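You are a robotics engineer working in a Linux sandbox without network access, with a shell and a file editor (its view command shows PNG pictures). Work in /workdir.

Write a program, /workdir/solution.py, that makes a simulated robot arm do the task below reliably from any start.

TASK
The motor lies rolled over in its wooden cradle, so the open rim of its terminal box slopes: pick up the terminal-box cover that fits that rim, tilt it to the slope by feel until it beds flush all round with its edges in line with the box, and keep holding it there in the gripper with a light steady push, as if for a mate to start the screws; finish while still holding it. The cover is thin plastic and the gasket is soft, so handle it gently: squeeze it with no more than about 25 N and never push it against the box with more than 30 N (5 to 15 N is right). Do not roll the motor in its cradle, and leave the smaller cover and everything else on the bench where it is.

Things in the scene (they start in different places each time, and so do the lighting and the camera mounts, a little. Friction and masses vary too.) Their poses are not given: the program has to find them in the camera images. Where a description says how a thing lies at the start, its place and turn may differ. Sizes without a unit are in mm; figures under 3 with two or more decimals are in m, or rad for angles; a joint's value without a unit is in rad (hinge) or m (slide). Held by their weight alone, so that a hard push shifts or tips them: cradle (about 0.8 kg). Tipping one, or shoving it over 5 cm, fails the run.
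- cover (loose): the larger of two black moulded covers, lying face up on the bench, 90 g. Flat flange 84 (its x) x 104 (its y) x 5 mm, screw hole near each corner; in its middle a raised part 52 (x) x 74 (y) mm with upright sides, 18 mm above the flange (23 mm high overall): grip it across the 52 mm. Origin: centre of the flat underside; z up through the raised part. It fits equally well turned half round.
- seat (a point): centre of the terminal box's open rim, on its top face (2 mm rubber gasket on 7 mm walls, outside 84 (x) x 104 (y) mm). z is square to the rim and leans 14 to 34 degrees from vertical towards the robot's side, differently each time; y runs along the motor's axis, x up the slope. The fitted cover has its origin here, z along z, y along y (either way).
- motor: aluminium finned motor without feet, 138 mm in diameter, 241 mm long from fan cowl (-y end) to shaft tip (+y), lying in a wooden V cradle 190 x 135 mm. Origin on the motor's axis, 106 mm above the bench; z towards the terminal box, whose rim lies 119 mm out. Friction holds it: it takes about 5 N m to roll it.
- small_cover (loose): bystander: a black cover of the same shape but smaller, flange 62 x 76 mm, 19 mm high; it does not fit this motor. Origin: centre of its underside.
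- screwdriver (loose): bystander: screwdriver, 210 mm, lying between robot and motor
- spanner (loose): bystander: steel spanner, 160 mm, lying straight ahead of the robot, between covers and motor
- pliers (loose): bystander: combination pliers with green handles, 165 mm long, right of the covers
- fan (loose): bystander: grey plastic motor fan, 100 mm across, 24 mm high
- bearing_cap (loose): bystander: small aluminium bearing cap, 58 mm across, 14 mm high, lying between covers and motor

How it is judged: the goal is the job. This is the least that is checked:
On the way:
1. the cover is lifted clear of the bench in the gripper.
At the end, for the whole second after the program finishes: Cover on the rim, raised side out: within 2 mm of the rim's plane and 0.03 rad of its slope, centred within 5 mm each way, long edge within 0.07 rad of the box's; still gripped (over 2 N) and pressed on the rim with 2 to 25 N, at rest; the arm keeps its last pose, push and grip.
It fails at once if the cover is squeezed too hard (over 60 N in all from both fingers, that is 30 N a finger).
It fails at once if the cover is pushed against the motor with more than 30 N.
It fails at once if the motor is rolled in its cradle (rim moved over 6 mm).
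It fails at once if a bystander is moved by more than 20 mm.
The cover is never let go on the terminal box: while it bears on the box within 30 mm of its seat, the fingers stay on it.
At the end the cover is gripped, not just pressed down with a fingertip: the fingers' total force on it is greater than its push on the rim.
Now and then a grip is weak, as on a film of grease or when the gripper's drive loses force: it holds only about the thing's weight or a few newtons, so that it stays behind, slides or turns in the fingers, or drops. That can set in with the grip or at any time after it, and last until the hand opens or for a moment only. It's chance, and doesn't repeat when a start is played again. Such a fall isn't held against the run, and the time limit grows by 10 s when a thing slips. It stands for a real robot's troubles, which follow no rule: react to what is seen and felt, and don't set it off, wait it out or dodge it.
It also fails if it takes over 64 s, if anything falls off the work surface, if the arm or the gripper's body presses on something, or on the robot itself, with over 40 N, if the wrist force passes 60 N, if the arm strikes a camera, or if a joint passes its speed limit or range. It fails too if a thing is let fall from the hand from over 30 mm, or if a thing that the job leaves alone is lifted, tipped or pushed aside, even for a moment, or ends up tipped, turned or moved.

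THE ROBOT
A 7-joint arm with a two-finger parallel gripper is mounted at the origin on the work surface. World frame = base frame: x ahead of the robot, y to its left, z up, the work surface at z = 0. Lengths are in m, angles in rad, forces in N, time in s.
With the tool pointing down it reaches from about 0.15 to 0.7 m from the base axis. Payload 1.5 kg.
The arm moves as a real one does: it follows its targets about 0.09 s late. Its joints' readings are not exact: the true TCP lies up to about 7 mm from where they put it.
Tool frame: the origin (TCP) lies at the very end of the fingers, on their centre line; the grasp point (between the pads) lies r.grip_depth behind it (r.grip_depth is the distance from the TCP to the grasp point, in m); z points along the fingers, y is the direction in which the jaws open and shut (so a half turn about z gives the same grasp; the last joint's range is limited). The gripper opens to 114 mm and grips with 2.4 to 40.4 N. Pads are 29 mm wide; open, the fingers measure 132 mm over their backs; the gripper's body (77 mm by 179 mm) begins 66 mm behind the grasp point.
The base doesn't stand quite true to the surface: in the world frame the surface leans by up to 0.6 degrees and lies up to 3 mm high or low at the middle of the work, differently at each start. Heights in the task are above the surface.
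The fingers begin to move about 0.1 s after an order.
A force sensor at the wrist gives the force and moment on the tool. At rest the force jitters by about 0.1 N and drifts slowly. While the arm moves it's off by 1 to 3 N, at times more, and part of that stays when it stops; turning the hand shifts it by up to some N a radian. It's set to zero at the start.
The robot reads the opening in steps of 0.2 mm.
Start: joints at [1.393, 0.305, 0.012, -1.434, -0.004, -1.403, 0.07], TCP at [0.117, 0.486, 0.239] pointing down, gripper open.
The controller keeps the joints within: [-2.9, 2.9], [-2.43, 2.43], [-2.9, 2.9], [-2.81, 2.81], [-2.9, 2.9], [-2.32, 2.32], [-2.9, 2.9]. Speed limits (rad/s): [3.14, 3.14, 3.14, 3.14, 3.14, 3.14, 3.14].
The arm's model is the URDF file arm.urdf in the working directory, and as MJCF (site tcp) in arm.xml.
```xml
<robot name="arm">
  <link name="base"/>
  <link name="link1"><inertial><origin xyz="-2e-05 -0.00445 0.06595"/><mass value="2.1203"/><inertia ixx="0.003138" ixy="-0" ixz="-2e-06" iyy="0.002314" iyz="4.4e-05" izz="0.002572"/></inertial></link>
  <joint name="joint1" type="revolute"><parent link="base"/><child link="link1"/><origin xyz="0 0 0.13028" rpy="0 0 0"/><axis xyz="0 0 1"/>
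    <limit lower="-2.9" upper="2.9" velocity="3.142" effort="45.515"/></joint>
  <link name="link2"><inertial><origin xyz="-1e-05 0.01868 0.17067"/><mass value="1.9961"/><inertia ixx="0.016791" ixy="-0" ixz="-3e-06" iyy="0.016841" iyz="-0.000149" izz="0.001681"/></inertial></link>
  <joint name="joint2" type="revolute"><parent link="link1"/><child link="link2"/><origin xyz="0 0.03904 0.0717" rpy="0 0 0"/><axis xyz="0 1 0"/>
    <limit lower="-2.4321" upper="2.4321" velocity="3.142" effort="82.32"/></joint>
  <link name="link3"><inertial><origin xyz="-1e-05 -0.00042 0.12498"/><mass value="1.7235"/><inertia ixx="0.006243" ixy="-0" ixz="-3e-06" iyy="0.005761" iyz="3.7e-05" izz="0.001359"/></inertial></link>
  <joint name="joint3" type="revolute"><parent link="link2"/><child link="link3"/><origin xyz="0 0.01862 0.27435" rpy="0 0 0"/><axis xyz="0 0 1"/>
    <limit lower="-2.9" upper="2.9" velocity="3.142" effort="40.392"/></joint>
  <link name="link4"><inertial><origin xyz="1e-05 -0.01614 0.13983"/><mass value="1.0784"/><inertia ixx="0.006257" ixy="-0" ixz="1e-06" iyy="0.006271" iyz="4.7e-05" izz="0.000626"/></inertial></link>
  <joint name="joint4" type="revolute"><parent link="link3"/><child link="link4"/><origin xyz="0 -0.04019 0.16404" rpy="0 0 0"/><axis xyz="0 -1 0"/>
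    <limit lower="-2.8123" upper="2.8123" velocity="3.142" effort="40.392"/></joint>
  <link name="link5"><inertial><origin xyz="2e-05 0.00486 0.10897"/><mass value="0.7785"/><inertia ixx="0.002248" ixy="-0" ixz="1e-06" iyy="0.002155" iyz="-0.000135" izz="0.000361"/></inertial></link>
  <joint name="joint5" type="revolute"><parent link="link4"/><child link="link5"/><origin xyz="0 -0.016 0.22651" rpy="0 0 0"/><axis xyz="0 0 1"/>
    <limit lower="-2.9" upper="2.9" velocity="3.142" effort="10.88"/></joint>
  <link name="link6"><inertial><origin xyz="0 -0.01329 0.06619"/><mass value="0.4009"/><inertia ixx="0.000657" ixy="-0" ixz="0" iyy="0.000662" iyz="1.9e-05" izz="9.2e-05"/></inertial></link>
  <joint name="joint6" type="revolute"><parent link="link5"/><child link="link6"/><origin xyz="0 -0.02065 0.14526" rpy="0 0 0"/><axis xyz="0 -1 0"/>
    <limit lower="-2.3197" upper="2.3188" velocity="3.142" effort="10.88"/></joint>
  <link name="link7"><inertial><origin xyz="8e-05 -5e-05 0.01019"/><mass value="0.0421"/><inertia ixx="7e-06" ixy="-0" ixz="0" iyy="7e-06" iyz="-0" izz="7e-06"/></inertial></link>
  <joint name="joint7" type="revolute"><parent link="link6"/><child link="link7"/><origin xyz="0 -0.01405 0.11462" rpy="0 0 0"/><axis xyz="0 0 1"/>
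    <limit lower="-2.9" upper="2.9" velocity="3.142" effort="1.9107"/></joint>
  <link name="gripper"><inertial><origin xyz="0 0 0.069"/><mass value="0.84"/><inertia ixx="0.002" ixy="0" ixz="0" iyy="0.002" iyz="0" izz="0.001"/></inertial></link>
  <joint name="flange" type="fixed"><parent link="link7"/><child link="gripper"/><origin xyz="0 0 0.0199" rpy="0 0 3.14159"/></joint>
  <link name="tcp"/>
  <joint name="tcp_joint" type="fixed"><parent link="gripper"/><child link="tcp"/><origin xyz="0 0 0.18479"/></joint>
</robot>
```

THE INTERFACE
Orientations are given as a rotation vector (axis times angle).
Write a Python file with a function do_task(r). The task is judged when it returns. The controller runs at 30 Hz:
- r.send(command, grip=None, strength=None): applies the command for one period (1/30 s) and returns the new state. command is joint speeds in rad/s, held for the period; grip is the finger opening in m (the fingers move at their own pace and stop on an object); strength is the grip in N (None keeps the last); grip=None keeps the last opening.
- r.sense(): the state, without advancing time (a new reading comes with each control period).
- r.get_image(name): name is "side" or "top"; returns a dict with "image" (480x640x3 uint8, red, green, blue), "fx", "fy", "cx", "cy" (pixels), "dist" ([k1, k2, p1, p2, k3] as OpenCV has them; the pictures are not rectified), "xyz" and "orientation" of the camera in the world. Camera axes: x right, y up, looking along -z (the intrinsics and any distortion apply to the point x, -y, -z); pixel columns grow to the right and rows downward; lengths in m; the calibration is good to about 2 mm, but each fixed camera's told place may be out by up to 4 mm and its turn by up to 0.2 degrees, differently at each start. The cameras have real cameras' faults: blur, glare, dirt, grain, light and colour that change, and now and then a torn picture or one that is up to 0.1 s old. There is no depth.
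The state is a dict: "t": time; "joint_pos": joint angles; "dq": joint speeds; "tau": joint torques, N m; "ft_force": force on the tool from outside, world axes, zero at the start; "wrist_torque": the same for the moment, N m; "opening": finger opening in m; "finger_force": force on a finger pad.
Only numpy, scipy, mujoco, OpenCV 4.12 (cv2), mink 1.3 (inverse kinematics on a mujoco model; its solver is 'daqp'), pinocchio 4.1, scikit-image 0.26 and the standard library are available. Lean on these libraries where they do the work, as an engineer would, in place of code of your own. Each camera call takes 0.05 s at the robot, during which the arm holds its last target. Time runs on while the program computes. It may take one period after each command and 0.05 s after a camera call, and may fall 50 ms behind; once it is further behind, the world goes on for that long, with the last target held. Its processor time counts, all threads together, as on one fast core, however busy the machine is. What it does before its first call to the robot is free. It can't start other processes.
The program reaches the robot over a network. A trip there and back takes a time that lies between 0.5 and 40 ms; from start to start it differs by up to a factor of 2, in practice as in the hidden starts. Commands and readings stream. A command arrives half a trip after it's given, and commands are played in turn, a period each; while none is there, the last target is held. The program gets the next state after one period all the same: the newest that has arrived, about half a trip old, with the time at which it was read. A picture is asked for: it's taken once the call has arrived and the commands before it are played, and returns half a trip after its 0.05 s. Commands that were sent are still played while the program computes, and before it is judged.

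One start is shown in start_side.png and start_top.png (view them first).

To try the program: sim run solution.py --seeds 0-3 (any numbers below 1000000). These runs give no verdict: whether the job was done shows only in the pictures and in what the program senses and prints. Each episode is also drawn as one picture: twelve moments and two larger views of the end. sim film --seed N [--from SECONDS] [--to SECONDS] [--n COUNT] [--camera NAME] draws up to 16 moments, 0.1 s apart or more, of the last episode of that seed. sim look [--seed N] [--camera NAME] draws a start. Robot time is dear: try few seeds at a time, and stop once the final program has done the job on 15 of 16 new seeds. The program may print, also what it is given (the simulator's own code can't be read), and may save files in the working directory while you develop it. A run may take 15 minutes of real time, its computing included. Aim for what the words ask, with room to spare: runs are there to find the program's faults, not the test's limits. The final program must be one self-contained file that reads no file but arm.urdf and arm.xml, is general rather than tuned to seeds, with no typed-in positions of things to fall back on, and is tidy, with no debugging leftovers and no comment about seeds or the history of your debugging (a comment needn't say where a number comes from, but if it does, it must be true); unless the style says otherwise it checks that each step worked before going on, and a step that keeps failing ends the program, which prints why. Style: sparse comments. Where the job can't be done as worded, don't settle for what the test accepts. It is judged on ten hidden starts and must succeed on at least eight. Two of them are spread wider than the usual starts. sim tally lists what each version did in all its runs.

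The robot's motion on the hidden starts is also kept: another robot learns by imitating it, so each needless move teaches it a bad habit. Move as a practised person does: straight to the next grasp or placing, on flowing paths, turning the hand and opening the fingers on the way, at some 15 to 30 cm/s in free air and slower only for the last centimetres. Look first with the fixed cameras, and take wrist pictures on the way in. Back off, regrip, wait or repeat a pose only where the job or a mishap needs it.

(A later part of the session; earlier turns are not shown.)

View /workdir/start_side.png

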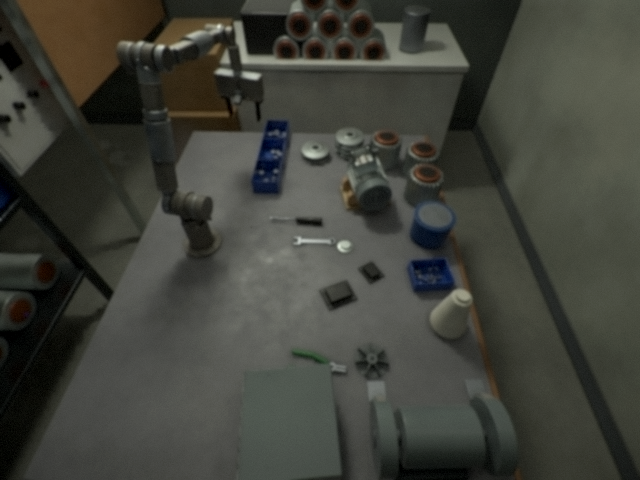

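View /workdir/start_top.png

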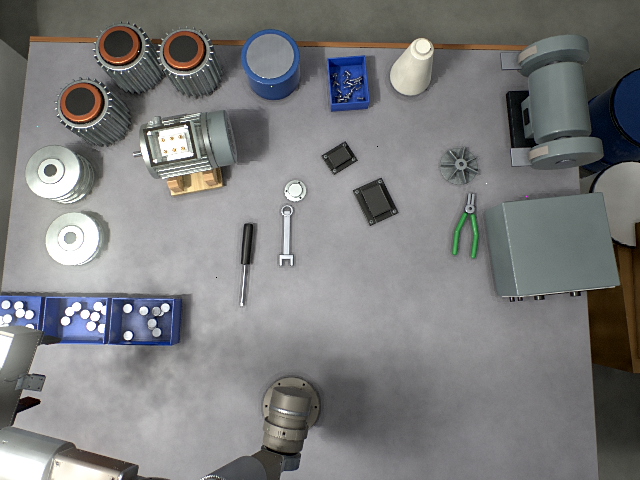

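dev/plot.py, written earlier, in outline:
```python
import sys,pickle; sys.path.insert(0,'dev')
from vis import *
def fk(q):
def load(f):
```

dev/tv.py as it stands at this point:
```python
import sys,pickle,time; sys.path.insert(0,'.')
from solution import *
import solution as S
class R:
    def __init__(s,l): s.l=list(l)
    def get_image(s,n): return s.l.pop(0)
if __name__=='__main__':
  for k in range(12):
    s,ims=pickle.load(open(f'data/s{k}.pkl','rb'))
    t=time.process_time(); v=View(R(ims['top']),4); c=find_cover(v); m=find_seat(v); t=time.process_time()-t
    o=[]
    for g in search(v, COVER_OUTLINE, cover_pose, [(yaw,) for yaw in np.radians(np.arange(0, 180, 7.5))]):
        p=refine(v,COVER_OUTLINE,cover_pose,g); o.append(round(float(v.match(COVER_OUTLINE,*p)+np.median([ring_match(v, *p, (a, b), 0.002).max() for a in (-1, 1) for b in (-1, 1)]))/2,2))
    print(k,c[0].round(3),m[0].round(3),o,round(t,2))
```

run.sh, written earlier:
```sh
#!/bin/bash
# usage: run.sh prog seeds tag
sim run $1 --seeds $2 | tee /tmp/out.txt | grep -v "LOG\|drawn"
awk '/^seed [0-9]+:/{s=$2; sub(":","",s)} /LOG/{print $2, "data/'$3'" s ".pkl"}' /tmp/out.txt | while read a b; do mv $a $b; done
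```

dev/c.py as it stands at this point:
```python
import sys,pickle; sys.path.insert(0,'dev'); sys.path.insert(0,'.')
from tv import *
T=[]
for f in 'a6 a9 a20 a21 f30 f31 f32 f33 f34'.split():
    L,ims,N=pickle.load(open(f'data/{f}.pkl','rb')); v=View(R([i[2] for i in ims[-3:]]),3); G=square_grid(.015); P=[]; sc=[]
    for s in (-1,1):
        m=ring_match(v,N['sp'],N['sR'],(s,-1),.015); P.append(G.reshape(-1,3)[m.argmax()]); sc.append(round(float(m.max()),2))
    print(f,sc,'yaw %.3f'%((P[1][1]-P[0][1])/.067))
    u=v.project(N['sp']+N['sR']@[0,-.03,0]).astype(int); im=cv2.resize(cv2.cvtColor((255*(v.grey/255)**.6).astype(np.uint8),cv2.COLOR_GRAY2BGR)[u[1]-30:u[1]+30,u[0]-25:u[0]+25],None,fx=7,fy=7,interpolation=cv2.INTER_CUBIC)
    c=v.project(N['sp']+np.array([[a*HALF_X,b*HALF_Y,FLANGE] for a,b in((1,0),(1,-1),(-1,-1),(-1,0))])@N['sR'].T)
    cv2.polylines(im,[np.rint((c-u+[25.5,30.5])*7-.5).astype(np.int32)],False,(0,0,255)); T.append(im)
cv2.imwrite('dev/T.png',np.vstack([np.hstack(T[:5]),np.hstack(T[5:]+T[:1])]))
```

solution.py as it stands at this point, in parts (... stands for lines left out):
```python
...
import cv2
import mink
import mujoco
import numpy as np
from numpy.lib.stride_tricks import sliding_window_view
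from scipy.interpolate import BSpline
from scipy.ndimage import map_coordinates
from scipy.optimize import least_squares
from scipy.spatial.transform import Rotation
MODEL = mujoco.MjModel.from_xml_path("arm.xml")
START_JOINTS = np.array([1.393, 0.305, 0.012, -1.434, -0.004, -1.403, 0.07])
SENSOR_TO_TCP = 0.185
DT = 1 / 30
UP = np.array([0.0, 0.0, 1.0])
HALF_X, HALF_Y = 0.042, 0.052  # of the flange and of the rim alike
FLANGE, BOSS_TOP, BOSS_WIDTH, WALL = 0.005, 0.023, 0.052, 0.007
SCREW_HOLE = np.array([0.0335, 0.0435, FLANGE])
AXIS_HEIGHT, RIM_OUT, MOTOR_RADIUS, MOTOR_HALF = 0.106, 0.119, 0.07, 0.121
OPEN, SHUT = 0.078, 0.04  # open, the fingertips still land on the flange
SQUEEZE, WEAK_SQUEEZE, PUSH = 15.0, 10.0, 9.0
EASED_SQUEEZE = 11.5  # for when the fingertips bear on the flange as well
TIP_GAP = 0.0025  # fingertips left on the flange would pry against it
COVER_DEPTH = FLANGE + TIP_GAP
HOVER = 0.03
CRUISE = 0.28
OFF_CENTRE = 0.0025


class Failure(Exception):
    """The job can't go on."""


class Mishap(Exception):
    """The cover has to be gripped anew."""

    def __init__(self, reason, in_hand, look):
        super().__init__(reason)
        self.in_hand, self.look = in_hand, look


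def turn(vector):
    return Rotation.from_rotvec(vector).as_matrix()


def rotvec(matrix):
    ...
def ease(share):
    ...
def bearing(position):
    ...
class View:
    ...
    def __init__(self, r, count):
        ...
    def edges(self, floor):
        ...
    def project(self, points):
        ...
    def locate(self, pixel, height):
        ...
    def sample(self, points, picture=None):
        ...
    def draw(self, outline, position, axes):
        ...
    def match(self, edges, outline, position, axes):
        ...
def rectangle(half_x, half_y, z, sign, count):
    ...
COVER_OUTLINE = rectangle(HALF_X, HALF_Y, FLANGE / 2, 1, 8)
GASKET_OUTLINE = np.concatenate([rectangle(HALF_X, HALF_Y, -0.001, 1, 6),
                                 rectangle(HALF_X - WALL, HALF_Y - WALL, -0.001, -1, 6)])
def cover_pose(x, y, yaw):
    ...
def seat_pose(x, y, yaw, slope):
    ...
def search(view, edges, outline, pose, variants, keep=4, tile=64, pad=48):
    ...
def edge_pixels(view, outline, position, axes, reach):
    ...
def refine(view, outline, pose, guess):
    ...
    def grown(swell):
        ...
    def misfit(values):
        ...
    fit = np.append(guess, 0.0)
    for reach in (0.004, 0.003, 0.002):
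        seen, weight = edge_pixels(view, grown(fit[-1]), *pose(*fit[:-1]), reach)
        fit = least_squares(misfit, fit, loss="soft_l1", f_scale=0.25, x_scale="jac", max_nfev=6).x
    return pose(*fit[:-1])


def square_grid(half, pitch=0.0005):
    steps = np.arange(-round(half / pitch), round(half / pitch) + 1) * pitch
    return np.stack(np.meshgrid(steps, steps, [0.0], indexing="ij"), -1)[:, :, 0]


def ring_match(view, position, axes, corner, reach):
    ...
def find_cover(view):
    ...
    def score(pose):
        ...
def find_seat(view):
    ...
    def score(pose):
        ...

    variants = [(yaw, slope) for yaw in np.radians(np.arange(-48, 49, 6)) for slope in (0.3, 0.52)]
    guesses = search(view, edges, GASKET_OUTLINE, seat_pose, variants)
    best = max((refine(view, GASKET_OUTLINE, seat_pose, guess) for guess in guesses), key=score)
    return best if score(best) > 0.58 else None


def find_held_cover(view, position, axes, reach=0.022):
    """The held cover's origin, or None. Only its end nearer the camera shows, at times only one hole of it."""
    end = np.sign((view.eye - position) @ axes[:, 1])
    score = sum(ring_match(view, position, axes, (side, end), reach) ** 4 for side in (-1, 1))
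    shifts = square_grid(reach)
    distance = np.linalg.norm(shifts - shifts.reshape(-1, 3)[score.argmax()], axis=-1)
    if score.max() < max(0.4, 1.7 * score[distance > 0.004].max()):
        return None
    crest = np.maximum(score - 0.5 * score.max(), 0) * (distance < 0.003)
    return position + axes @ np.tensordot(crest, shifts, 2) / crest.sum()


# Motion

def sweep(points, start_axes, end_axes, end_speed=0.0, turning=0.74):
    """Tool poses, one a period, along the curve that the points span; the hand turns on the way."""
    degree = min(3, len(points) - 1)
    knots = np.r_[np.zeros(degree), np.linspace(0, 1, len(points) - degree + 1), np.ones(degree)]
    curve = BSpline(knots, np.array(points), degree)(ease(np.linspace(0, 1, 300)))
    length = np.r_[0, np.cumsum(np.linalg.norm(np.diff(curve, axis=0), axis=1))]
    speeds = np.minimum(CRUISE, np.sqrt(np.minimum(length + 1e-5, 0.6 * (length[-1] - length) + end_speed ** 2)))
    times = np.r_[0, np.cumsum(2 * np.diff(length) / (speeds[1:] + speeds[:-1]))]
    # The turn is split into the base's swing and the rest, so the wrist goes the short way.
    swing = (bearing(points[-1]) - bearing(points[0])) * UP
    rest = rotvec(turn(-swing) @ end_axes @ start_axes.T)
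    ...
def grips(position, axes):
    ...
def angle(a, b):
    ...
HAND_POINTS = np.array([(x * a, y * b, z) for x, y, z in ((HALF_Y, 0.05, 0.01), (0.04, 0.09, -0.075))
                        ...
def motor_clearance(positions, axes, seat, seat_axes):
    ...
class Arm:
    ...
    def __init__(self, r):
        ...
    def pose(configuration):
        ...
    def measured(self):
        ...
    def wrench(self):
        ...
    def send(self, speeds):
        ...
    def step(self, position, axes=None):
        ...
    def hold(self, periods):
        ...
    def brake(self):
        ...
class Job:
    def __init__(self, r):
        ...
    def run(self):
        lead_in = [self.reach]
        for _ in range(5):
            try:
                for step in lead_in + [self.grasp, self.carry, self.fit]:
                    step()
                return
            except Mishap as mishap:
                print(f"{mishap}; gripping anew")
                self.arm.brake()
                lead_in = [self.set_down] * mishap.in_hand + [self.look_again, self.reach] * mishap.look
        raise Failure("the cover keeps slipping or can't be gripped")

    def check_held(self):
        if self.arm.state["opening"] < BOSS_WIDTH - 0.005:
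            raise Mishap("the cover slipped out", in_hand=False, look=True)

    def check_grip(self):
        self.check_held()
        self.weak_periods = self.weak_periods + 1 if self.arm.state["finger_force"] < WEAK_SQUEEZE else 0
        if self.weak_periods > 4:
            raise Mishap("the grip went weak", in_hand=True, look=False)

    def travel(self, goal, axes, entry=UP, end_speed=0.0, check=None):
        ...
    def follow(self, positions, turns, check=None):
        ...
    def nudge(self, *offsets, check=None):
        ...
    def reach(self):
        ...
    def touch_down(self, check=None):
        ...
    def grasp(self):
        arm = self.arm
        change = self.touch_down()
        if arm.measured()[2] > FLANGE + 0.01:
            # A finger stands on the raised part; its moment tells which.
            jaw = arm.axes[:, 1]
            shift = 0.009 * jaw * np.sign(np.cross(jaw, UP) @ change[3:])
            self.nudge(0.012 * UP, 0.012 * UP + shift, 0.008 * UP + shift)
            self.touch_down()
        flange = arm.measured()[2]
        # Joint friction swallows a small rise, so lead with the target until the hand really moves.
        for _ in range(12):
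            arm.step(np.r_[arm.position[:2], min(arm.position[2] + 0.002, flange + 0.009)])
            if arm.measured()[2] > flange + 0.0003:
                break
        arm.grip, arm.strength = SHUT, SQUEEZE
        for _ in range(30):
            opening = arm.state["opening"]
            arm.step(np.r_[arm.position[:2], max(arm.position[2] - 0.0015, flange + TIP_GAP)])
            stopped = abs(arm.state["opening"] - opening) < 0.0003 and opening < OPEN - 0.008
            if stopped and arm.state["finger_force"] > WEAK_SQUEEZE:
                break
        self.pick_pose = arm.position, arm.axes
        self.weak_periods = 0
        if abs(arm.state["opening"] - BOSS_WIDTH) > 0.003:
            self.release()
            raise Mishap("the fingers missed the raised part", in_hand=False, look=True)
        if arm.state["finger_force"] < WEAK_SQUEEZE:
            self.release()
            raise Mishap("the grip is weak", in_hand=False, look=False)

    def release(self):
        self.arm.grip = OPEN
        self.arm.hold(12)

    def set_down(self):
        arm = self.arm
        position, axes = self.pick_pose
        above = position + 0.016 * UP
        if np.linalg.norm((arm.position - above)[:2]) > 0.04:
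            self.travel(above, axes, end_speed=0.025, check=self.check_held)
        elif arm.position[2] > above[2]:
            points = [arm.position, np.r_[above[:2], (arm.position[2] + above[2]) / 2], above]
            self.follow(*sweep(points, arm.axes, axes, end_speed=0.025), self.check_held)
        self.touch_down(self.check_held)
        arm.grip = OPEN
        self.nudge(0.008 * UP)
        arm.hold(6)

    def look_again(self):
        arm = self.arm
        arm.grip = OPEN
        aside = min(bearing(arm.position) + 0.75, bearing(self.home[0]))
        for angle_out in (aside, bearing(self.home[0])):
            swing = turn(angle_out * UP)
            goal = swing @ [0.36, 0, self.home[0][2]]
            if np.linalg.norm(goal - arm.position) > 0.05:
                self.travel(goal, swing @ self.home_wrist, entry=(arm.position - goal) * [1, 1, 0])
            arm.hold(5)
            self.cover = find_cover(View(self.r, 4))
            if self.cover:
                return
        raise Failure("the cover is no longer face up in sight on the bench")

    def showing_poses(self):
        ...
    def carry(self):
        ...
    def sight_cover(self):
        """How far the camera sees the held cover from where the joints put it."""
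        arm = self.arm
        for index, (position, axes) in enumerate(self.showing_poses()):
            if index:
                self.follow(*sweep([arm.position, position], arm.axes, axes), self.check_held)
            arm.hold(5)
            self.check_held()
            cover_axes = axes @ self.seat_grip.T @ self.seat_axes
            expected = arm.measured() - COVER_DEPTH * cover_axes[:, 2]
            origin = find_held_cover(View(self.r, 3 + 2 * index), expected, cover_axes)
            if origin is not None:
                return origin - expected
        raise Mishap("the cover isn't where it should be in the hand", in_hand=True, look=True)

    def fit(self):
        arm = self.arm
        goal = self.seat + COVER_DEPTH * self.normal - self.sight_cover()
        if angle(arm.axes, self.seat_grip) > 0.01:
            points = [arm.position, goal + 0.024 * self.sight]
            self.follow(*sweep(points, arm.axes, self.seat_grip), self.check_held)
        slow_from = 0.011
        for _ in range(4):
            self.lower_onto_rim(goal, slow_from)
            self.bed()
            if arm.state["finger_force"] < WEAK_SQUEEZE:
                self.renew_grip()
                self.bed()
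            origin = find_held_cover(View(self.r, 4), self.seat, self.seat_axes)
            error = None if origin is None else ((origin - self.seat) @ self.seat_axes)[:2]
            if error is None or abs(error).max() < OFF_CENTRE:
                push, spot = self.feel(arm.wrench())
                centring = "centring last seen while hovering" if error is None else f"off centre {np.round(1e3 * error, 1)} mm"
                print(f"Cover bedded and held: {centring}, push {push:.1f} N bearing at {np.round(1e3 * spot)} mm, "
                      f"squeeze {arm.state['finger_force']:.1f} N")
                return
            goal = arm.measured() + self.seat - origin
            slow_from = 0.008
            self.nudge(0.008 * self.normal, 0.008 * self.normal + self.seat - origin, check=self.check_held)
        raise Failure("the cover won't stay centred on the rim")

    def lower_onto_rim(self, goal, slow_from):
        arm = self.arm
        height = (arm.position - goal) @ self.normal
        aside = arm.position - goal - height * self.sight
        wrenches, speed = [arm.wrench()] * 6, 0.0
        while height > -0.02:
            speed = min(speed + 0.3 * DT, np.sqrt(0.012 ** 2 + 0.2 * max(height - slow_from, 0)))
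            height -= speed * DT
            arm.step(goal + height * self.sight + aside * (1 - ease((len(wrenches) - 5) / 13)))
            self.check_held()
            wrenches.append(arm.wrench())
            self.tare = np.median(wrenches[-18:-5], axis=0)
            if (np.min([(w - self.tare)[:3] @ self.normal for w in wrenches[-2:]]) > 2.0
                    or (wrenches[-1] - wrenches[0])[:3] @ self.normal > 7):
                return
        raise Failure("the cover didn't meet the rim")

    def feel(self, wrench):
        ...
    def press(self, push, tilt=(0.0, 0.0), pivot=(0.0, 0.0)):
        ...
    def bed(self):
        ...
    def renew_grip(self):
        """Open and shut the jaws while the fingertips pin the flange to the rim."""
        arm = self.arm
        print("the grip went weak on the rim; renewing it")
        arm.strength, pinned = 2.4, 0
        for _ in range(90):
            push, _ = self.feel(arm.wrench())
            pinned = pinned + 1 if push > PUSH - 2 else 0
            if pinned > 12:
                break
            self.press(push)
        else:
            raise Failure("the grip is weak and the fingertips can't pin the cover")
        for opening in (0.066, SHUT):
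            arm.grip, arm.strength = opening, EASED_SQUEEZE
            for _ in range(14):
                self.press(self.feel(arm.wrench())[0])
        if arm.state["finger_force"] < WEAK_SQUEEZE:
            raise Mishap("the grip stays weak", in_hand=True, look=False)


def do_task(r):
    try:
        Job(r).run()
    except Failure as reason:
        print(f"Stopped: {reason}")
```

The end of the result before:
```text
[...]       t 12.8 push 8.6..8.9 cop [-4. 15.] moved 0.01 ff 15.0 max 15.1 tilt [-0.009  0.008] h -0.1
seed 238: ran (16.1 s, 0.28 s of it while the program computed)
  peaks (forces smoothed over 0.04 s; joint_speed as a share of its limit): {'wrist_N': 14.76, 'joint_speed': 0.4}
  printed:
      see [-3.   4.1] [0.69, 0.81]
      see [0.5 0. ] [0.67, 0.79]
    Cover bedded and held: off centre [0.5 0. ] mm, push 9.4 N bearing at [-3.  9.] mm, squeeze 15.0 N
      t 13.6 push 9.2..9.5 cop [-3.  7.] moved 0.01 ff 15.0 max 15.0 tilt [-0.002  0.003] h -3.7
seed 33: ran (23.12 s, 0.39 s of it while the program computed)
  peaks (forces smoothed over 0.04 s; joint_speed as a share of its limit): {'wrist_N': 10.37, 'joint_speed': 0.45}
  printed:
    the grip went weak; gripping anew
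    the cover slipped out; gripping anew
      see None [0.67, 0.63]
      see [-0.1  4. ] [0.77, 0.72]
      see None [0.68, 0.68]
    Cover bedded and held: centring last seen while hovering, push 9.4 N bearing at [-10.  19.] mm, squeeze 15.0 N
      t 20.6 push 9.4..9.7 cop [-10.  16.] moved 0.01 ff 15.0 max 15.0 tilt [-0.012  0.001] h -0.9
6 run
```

```bash
cd /workdir; sed -i "s/for f in 'a6.*split():/for f in sys.argv[1:]:/; s/np.vstack(\[np.hstack(T\[:5\]).*/np.hstack(T))/; s/ims\[-3:\]\]),3)/ims[-4:]]),4)/" dev/c.py; python dev/c.py b219 b234 b238 b33 b102; python - <<'E'
import sys; sys.path.insert(0,'dev')
from plot import *
for f in('b219','b33'):
    D,ims,N=load(f'data/{f}.pkl'); k=[i for i,s in enumerate(D['stack']) if 'carry' in s][0]; k2=[i for i,s in enumerate(D['stack']) if 'look_again' in s][0]
    print(f,[(round(D['pm'][i,2]*1e3),round(float(D['finger_force'][i]),1),round(D['opening'][i]*1e3)) for i in range(k-2,k2,2)])
E
cp pics/$(ls -t pics | grep _219.png | head -1) dev/F.png
```

View /workdir/dev/T.png

View /workdir/dev/F.png

```text
b219 [0.86, 0.91] yaw -0.007
b234 [0.6, 0.55] yaw 0.440
b238 [0.67, 0.79] yaw 0.000
b33 [0.68, 0.68] yaw 0.030
b102 [0.81, 0.82] yaw -0.007
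b219 [(3, 15.0, 52), (3, 15.0, 52), (3, 15.0, 52), (3, 6.3, 52), (6, 2.9, 52), (13, 2.7, 52), (21, 0.0, 46), (29, 0.0, 41)]
b33 [(6, 15.0, 52), (6, 15.0, 52), (6, 15.0, 52), (6, 9.5, 52), (7, 6.3, 52), (12, 6.1, 52), (19, 5.9, 51), (25, 0.0, 43)]
```

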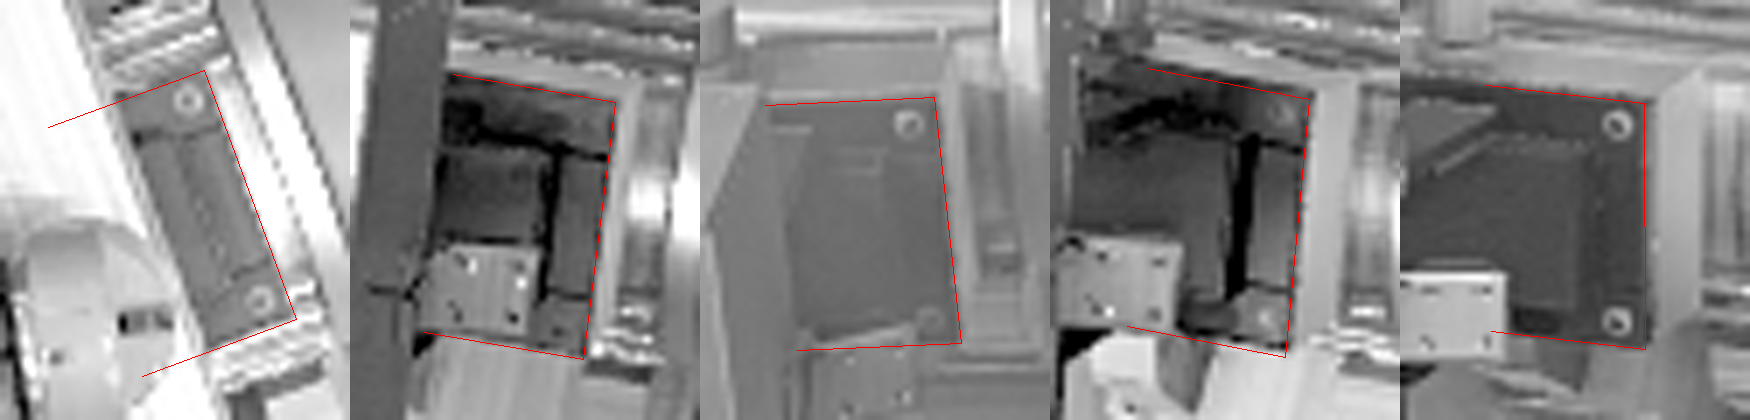

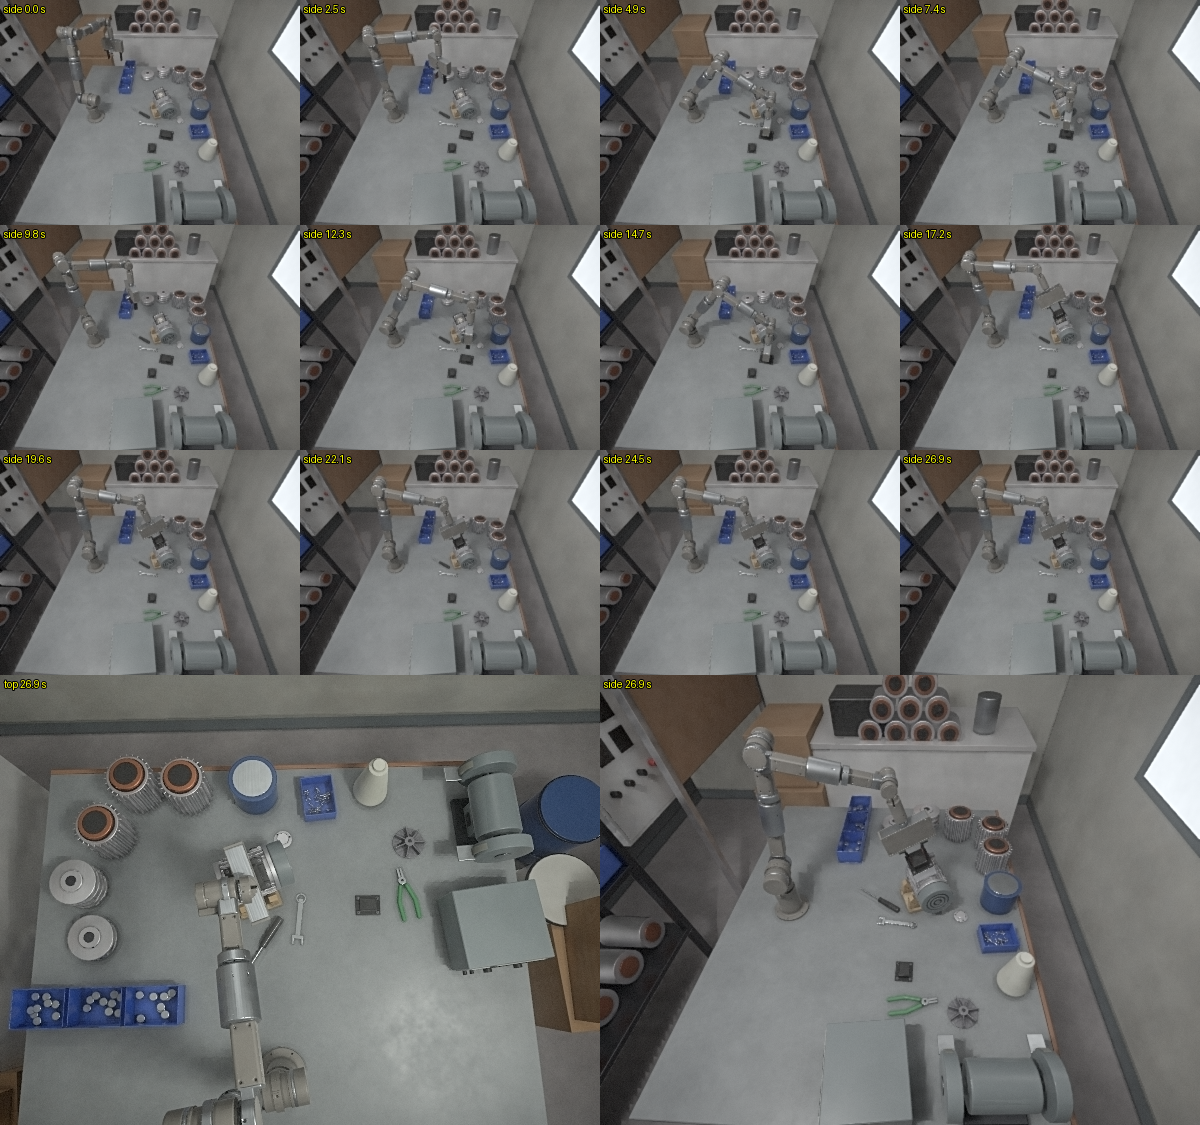

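```bash
cd /workdir; cat > dev/g.py <<'E'
import sys,pickle; sys.path.insert(0,'dev'); sys.path.insert(0,'.')
from tv import *
from plot import load
G=square_grid(.022); rows=[]
for f in 'p0 p1 q2 q3 q6 q8 q9 q11 a6 a9 a20 a21 f30 f31 f32 f33 f34 b219 b234 b238 b33 b102 b225'.split():
    D,ims,N=load(f'data/{f}.pkl'); tops=[i for i in ims if i[1]=='top']
    for k in sorted({i[0] for i in tops}):
        if k==0: continue
        A=D['R'][k-1]@np.array([[0,1,0],[1,0,0],[0,0,-1.]]); A=A if A[0,0]>0 else A@np.diag([-1,-1,1]); p=D['pm'][k-1]-A[:,2]*.007
        if np.linalg.norm(p-N['sp'])>.07: continue
        l=[i[2] for i in tops if i[0]==k]; v=View(R(l),len(l)); a,b=(ring_match(v,p,A,(s,-1),.022) for s in(-1,1))
        s=a**4+b**4+(a*b)**2; i=s.argmax(); d=np.linalg.norm(G-G.reshape(-1,3)[i],axis=-1)
        rows.append((round(float(s.max()),2),round(float(s[d>.004].max()),2),f,k,round(float(a.flat[i]),2),round(float(b.flat[i]),2),(G.reshape(-1,3)[i][:2]*1e3).tolist()))
for r in sorted(rows)[:12]: print(r)
print(len(rows),sorted(r[1] for r in rows)[-6:])
E
python dev/g.py
```

```text
(0.35, 0.17, 'b234', 239, 0.07, 0.77, [-22.0, -20.5])
(0.39, 0.21, 'b234', 377, 0.02, 0.79, [-19.0, -21.5])
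(0.4, 0.14, 'b33', 450, 0.58, 0.63, [2.0, 2.0])
(0.46, 0.19, 'b33', 578, 0.61, 0.64, [1.5, 2.0])
(0.5, 0.3, 'f33', 473, 0.62, 0.66, [0.0, 2.5])
(0.61, 0.13, 'q8', 249, 0.0, 0.88, [4.500000000000001, 3.5])
(0.61, 0.18, 'p0', 288, 0.83, 0.39, [3.5, 0.0])
(0.73, 0.21, 'f33', 238, 0.66, 0.74, [1.5, 2.0])
(0.79, 0.11, 'b33', 477, 0.75, 0.68, [0.0, 3.5])
(0.8, 0.14, 'q9', 276, 0.46, 0.87, [8.5, 11.5])
(0.88, 0.3, 'b238', 386, 0.67, 0.79, [-2.5, 4.0])
(0.89, 0.16, 'f34', 381, 0.73, 0.75, [1.0, 1.0])
55 [0.3, 0.3, 0.31, 0.31, 0.32, 0.38]
```

```bash
cd /workdir; python - <<'E'
s=open('solution.py').read()
def rep(a,b):
    global s
    assert s.count(a)==1,a
    s=s.replace(a,b)
rep('''    score = sum(ring_match(view, position, axes, (side, end), reach) ** 4 for side in (-1, 1))
    shifts = square_grid(reach)
''','''    low, high = (ring_match(view, position, axes, (side, end), reach) ** 2 for side in (-1, 1))
    shifts = square_grid(reach)
    score = (low ** 2 + low * high + high ** 2) * (np.linalg.norm(shifts, axis=-1) < reach)
''')
rep("max(0.4, 1.7 *","max(0.56, 1.7 *")
rep('''    """The cover has to be gripped anew."""

    def __init__(self, reason, in_hand, look):
        super().__init__(reason)
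        self.in_hand, self.look = in_hand, look
''','''    """The cover has to be gripped anew, after the given steps."""

    def __init__(self, reason, *steps):
        super().__init__(reason)
        self.steps = list(steps)
''')
rep("[self.set_down] * mishap.in_hand + [self.look_again, self.reach] * mishap.look","mishap.steps")
rep("for _ in range(5):\n            try:","for _ in range(7):\n            try:")
rep('''        if self.arm.state["opening"] < BOSS_WIDTH - 0.005:
            raise Mishap("the cover slipped out", in_hand=False, look=True)
''','''        if self.arm.state["opening"] < BOSS_WIDTH - 0.005:
            if np.linalg.norm(self.arm.measured() - self.pick_pose[0]) < 0.035:
                raise Mishap("the cover stayed behind", self.release, self.go_back)
            raise Mishap("the cover dropped", self.look_again, self.reach)
''')
rep('''self.weak_periods > 4:
            raise Mishap("the grip went weak", in_hand=True, look=False)''','''self.weak_periods > 2:
            raise Mishap("the grip went weak", self.set_down)''')
rep('''            self.release()
            raise Mishap("the fingers missed the raised part", in_hand=False, look=True)''','''            raise Mishap("the fingers missed the raised part", self.release, self.look_again, self.reach)''')
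rep('''            self.release()
            raise Mishap("the grip is weak", in_hand=False, look=False)''','''            raise Mishap("the grip is weak", self.release)''')
rep('in the hand", in_hand=True, look=True)','in the hand", self.set_down, self.look_again, self.reach)')
rep('stays weak", in_hand=True, look=False)','stays weak", self.set_down)')
a=s.index("    def release("); b=s.index("    def look_again")
s=s[:a]+'''    def release(self):
        self.arm.grip = OPEN
        for _ in range(45):
            self.arm.hold(1)
            if self.arm.state["opening"] > OPEN - 0.003:
                return
        raise Failure("the fingers won't open")

    def go_back(self, check=None):
        arm = self.arm
        position, axes = self.pick_pose
        above = position + 0.016 * UP
        if np.linalg.norm((arm.position - above)[:2]) > 0.04:
            self.travel(above, axes, end_speed=0.025, check=check)
        elif arm.position[2] > above[2] + 0.002:
            points = [arm.position, np.r_[above[:2], (arm.position[2] + above[2]) / 2], above]
            self.follow(*sweep(points, arm.axes, axes, end_speed=0.025), check)

    def set_down(self):
        self.go_back(self.check_held)
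        self.touch_down(self.check_held)
        self.arm.grip = OPEN
        self.nudge(0.008 * UP)
        self.release()

'''+s[b:]
open('solution.py','w').write(s)
E
i=40; for k in stay weak rim; do (cat solution.py dev/log.py; echo "KIND='$k'"; cat dev/faults.py) > dev/f_$k.py; echo == $k; dev/run.sh dev/f_$k.py $i f; i=$((i+1)); done
```

```text
== stay
seed 40: ran (21.04 s, 0.26 s of it while the program computed)
  peaks (forces smoothed over 0.04 s; joint_speed as a share of its limit): {'wrist_N': 11.41, 'joint_speed': 0.31}
  printed:
    the grip went weak; gripping anew
    the cover stayed behind; gripping anew
    the grip went weak; gripping anew
      see [-2.9 -1. ] [0.89, 0.85]
      see [ 1.1 -0.5] [0.9, 0.93]
    Cover bedded and held: off centre [ 1.1 -0.5] mm, push 10.2 N bearing at [-10.  13.] mm, squeeze 15.0 N
      t 18.5 push 9.9..10.2 cop [-13.  13.] moved 0.01 ff 15.0 max 15.1 tilt [-0.008  0.044] h -1.0
1 run
== weak
seed 41: ran (38.63 s, 0.35 s of it while the program computed)
  peaks (forces smoothed over 0.04 s; joint_speed as a share of its limit): {'wrist_N': 14.95, 'joint_speed': 0.44}
  printed:
    the grip went weak; gripping anew
      see None [0.85, 0.71]
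      see None [0.84, 0.72]
      see None [0.82, 0.79]
    the cover isn't where it should be in the hand; gripping anew
      see [0.8 8.4] [0.85, 0.75]
      see [0.9 0.2] [0.83, 0.72]
    Cover bedded and held: off centre [0.9 0.2] mm, push 10.1 N bearing at [-13.  14.] mm, squeeze 15.0 N
      t 36.1 push 10.2..10.4 cop [-13.  13.] moved 0.01 ff 15.0 max 15.1 tilt [-0.008  0.029] h -3.5
1 run
== rim
seed 42: ran (18.74 s, 0.28 s of it while the program computed)
  peaks (forces smoothed over 0.04 s; joint_speed as a share of its limit): {'wrist_N': 13.62, 'joint_speed': 0.54}
  printed:
      see [5.3 0.3] [0.78, 0.8]
    the grip went weak on the rim; renewing it
      see [-0.4 -0.2] [0.79, 0.78]
    Cover bedded and held: off centre [-0.4 -0.2] mm, push 9.6 N bearing at [-7. 16.] mm, squeeze 13.1 N
      t 16.2 push 9.5..9.7 cop [-2. 15.] moved 0.01 ff 13.1 max 15.0 tilt [0.001 0.001] h -0.2
1 run
```

```bash
cd /workdir; cat > dev/i.py <<'E'
import sys,pickle; sys.path.insert(0,'dev'); sys.path.insert(0,'.')
from tv import *
from plot import load
G=square_grid(.035); T=[]
D,ims,N=load(f'data/{sys.argv[1]}.pkl'); tops=[i for i in ims if i[1]=='top']
for k in sorted({i[0] for i in tops}):
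    if k==0: continue
    A=D['R'][k-1]@np.array([[0,1,0],[1,0,0],[0,0,-1.]]); A=A if A[0,0]>0 else A@np.diag([-1,-1,1]); p=D['pm'][k-1]-A[:,2]*.007
    if np.linalg.norm(p-N['sp'])>.07: continue
    l=[i[2] for i in tops if i[0]==k]; v=View(R(l),len(l)); a,b=(ring_match(v,p,A,(s,-1),.035) for s in(-1,1))
    print(k,[(round(float(m.max()),2),(G.reshape(-1,3)[m.argmax()][:2]*1e3).round(1)) for m in (a,b)])
    u=v.project(p+A@[0,-.03,0]).astype(int); T.append(cv2.resize(l[0]['image'][u[1]-35:u[1]+35,u[0]-30:u[0]+30],None,fx=6,fy=6,interpolation=cv2.INTER_CUBIC))
cv2.imwrite('dev/T.png',np.hstack(T)[...,::-1])
E
python dev/i.py f41; python dev/plot.py data/f41.pkl 4 16
```

View /workdir/dev/T.png

View /workdir/dev/P.png

```text
440 [(0.86, array([-1. ,  7.5])), (0.72, array([-1. ,  4.5]))]
467 [(0.83, array([-2. ,  8.5])), (0.73, array([-1.5,  5.5]))]
499 [(0.81, array([-2.5,  7. ])), (0.79, array([-2.5,  3.5]))]
907 [(0.85, array([1. , 8.5])), (0.76, array([0.5, 8. ]))]
1027 [(0.83, array([1. , 8.5])), (0.71, array([1., 9.]))]
```

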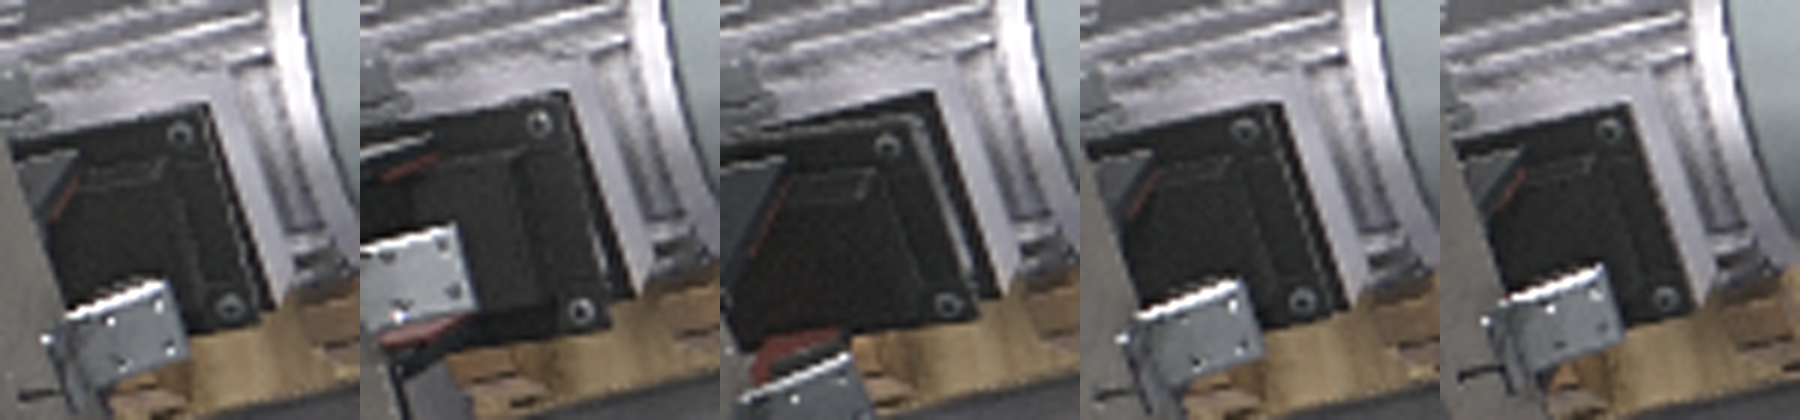

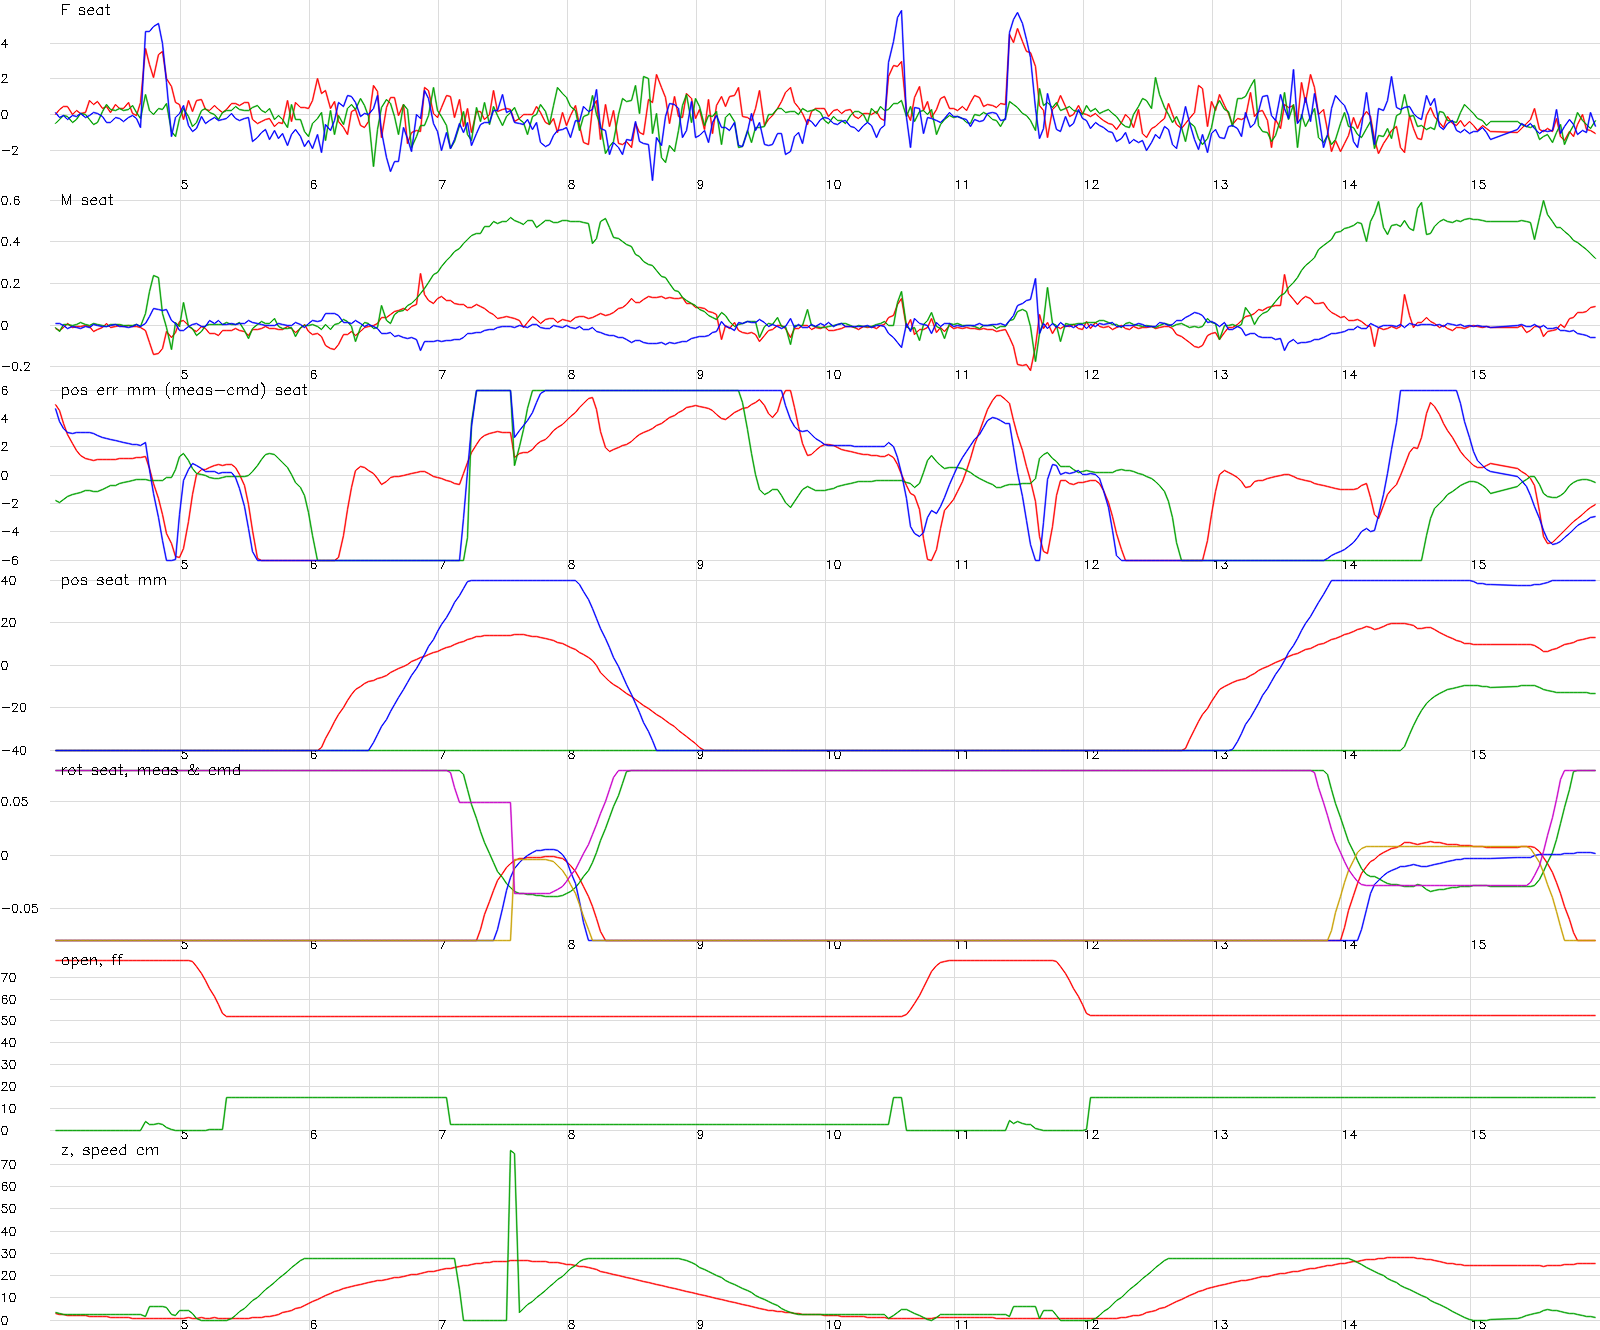

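```bash
cd /workdir; python - <<'E'
s=open('solution.py').read()
def rep(a,b):
    global s
    assert s.count(a)==1,a
    s=s.replace(a,b)
a=s.index("def find_held_cover"); b=s.index("# Motion")
s=s[:a]+'''def find_held_cover(view, position, axes, reach=0.022):
    """The held cover's origin and skew, or None. Only its end nearer the camera shows, at times only one hole."""
    end = np.sign((view.eye - position) @ axes[:, 1])
    rings = [ring_match(view, position, axes, (side, end), reach + 0.004) for side in (-1, 1)]
    steps = np.arange(-8, 9)
    low, high = (np.array([np.roll(ring, -side * step, 1)[8:-8, 8:-8] for step in steps]) ** 2
                 for side, ring in zip((-1, 1), rings))
    steps, shifts = steps[:, None, None], square_grid(reach)
    allowed = (np.linalg.norm(shifts, axis=-1) < reach) & ((steps == 0) | (np.minimum(low, high) > 0.36))
    score = (low ** 2 + low * high + high ** 2) * (1 - 0.02 * abs(steps)) * allowed
    distance = np.linalg.norm(shifts - shifts.reshape(-1, 3)[score.max(0).argmax()], axis=-1)
    if score.max() < max(0.56, 1.7 * score[:, distance > 0.005].max()):
        return None
    crest = np.maximum(score - 0.6 * score.max(), 0)
    crest /= crest.sum()
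    skew = (crest * steps).sum() * PITCH / SCREW_HOLE[0]
    return position + axes @ (np.tensordot(crest.sum(0), shifts, 2) + [skew * end * SCREW_HOLE[1], 0, 0]), skew


'''+s[b:]
rep("def square_grid(half, pitch=0.0005):","def square_grid(half, pitch=PITCH):")
rep("OFF_CENTRE = 0.0025\n","OFF_CENTRE, OFF_LINE = 0.0025, 0.035\nPITCH = 0.0005  # of the grid on which screw holes are sought\n")
rep('''        """How far the camera sees the held cover from where the joints put it."""''','''        """How far shifted and skewed the camera sees the held cover from where the joints put it."""''')
rep('''            origin = find_held_cover(View(self.r, 3 + 2 * index), expected, cover_axes)
            if origin is not None:
                return origin - expected
''','''            seen = find_held_cover(View(self.r, 3 + 2 * index), expected, cover_axes)
            if seen:
                return seen[0] - expected, seen[1]
''')
a=s.index("    def fit("); b=s.index("        wrenches, speed = ")
s=s[:a]+'''    def fit(self):
        arm = self.arm
        shift, skew = self.sight_cover()
        goal, axes = self.seat + COVER_DEPTH * self.normal - shift, turn(-skew * self.normal) @ self.seat_grip
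        if angle(arm.axes, axes) > 0.06:
            self.follow(*sweep([arm.position, goal + 0.024 * self.sight], arm.axes, axes), self.check_held)
        for _ in range(4):
            self.lower_onto_rim(goal, axes)
            self.bed()
            if arm.state["finger_force"] < WEAK_SQUEEZE:
                self.renew_grip()
                self.bed()
            seen = find_held_cover(View(self.r, 4), self.seat, self.seat_axes)
            if not seen:
                return self.report("centring last seen while hovering")
            shift, skew = seen[0] - self.seat, seen[1]
            error = (shift @ self.seat_axes)[:2]
            if abs(error).max() < OFF_CENTRE and abs(skew) < OFF_LINE:
                return self.report(f"off centre {np.round(1e3 * error, 1)} mm, skew {skew:.3f} rad")
            print("the cover sits out of line with the box; setting it on again")
            goal, axes = arm.measured() - shift, turn(-skew * self.normal) @ arm.axes
            self.nudge(0.008 * self.normal, 0.008 * self.normal - shift, check=self.check_held)
        raise Failure("the cover won't stay centred on the rim")

    def report(self, centring):
        push, spot = self.feel(self.arm.wrench())
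        squeeze = self.arm.state["finger_force"]
        if not (4 < push < 16 and 2 * squeeze > push + 2):
            raise Failure(f"the cover is on the rim, but with a push of {push:.1f} N and a squeeze of {squeeze:.1f} N")
        print(f"Cover bedded and held: {centring}, push {push:.1f} N bearing at {np.round(1e3 * spot)} mm, "
              f"squeeze {squeeze:.1f} N")

    def lower_onto_rim(self, goal, axes):
        arm = self.arm
        height = (arm.position - goal) @ self.normal
        aside, askew = arm.position - goal - height * self.sight, rotvec(arm.axes @ axes.T)
'''+s[b:]
rep("max(height - slow_from, 0)","max(height - 0.011, 0)")
rep('''            arm.step(goal + height * self.sight + aside * (1 - ease((len(wrenches) - 5) / 13)))
''','''            left = 1 - ease((len(wrenches) - 5) / 13)
            arm.step(goal + height * self.sight + left * aside, turn(left * askew) @ axes)
''')
# pictures come before the squeeze check, so that check is the last thing before finishing
rep('''            if arm.state["finger_force"] < WEAK_SQUEEZE:
                self.renew_grip()
                self.bed()
            seen = find_held_cover(View(self.r, 4), self.seat, self.seat_axes)
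''','''            seen = find_held_cover(View(self.r, 4), self.seat, self.seat_axes)
            arm.hold(2)
            if arm.state["finger_force"] < WEAK_SQUEEZE:
                self.renew_grip()
                self.bed()
                seen = find_held_cover(View(self.r, 4), self.seat, self.seat_axes)
''')
open('solution.py','w').write(s)
l=open('dev/log.py').read()
a=l.index('    o=_fhc'); b=l.index('def do_task')
l=l[:a]+"    o=_fhc(v,p,A,reach); print('  see',o and (((o[0]-p)@A*1e3).round(1)[:2],round(float(o[1]),3))); return o\n"+l[b:]
open('dev/log.py','w').write(l)
E
cat > dev/g.py <<'E'
import sys,pickle,time; sys.path.insert(0,'dev'); sys.path.insert(0,'.')
from tv import *
from plot import load
for f in 'p0 p1 q2 q3 q6 q8 q9 q11 a6 a9 a20 a21 f30 f31 f32 f33 f34 b219 b234 b238 b33 b102 b225 f40 f41 f42'.split():
    D,ims,N=load(f'data/{f}.pkl'); tops=[i for i in ims if i[1]=='top']; out=[]
    for k in sorted({i[0] for i in tops}):
        if k==0: continue
        A=D['R'][k-1]@np.array([[0,1,0],[1,0,0],[0,0,-1.]]); A=A if A[0,0]>0 else A@np.diag([-1,-1,1]); p=D['pm'][k-1]-A[:,2]*.007
        if np.linalg.norm(p-N['sp'])>.07: continue
        l=[i[2] for i in tops if i[0]==k]; t=time.process_time(); o=find_held_cover(View(R(l),len(l)),p,A); t=time.process_time()-t
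        out.append(o and '%.1f %.1f %.3f'%(*((o[0]-p)@A*1e3)[:2],o[1]))
    print(f,out,round(t,3))
E
OMP_NUM_THREADS=1 python dev/g.py
```

```text
p0 ['3.7 0.2 0.000', '3.7 0.5 0.003'] 0.011
p1 ['2.1 7.1 -0.006', '3.1 7.6 -0.008'] 0.011
q2 ['6.3 -2.5 0.006', '5.8 -2.4 0.009', '6.0 -2.0 0.003'] 0.011
q3 ['2.8 5.7 -0.005', '1.3 6.9 0.001', '0.9 8.0 0.008'] 0.011
q6 ['-2.1 9.7 -0.011', '-3.9 10.9 -0.000', '-3.2 10.1 0.001'] 0.011
q8 ['4.5 3.4 0.000', '3.3 4.9 -0.002', '3.7 4.9 -0.005'] 0.011
q9 ['8.4 11.5 0.000', '8.0 12.0 -0.011', '7.9 12.2 -0.002'] 0.011
q11 ['-4.1 4.0 0.002', '-4.4 4.1 -0.002', '-4.7 4.6 0.006'] 0.011
a6 ['-2.8 0.6 -0.002', '-2.9 -0.5 0.002'] 0.012
a9 ['8.3 -1.4 0.001', '8.5 -1.2 -0.002'] 0.011
a20 ['1.2 1.0 -0.004', '0.9 0.7 -0.002'] 0.011
a21 ['1.8 2.0 0.000', '1.7 2.7 0.006'] 0.011
f30 ['-1.3 3.0 -0.004', '-1.1 2.8 -0.003'] 0.011
f31 ['6.9 2.6 -0.008', '7.3 2.8 -0.009'] 0.012
f32 ['-2.4 2.0 -0.012', '-2.7 2.4 0.008'] 0.011
f33 ['0.9 2.2 0.013', None] 0.011
f34 ['0.7 1.1 0.005', '1.0 1.0 0.006', '1.0 1.2 0.002'] 0.011
b219 ['2.8 6.8 -0.003', '3.6 6.3 -0.009'] 0.012
b234 [None, '2.8 -0.3 -0.002', None] 0.012
b238 ['-2.8 4.0 0.001', '-2.7 4.0 0.004'] 0.013
b33 [None, '-0.0 3.7 -0.001', '0.9 1.9 0.023'] 0.013
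b102 ['3.1 2.7 -0.010', '2.9 3.1 -0.006'] 0.013
b225 ['7.3 1.1 -0.005', '6.4 0.8 -0.003'] 0.012
f40 ['-2.9 -1.1 0.005', '-3.5 -1.2 0.009'] 0.012
f41 ['0.9 5.9 -0.047', '0.2 6.9 -0.042', '-0.4 5.2 -0.045', '1.2 8.2 -0.006', '0.9 8.7 0.001'] 0.013
f42 ['5.2 0.2 0.003', '5.4 0.5 0.004'] 0.013
```

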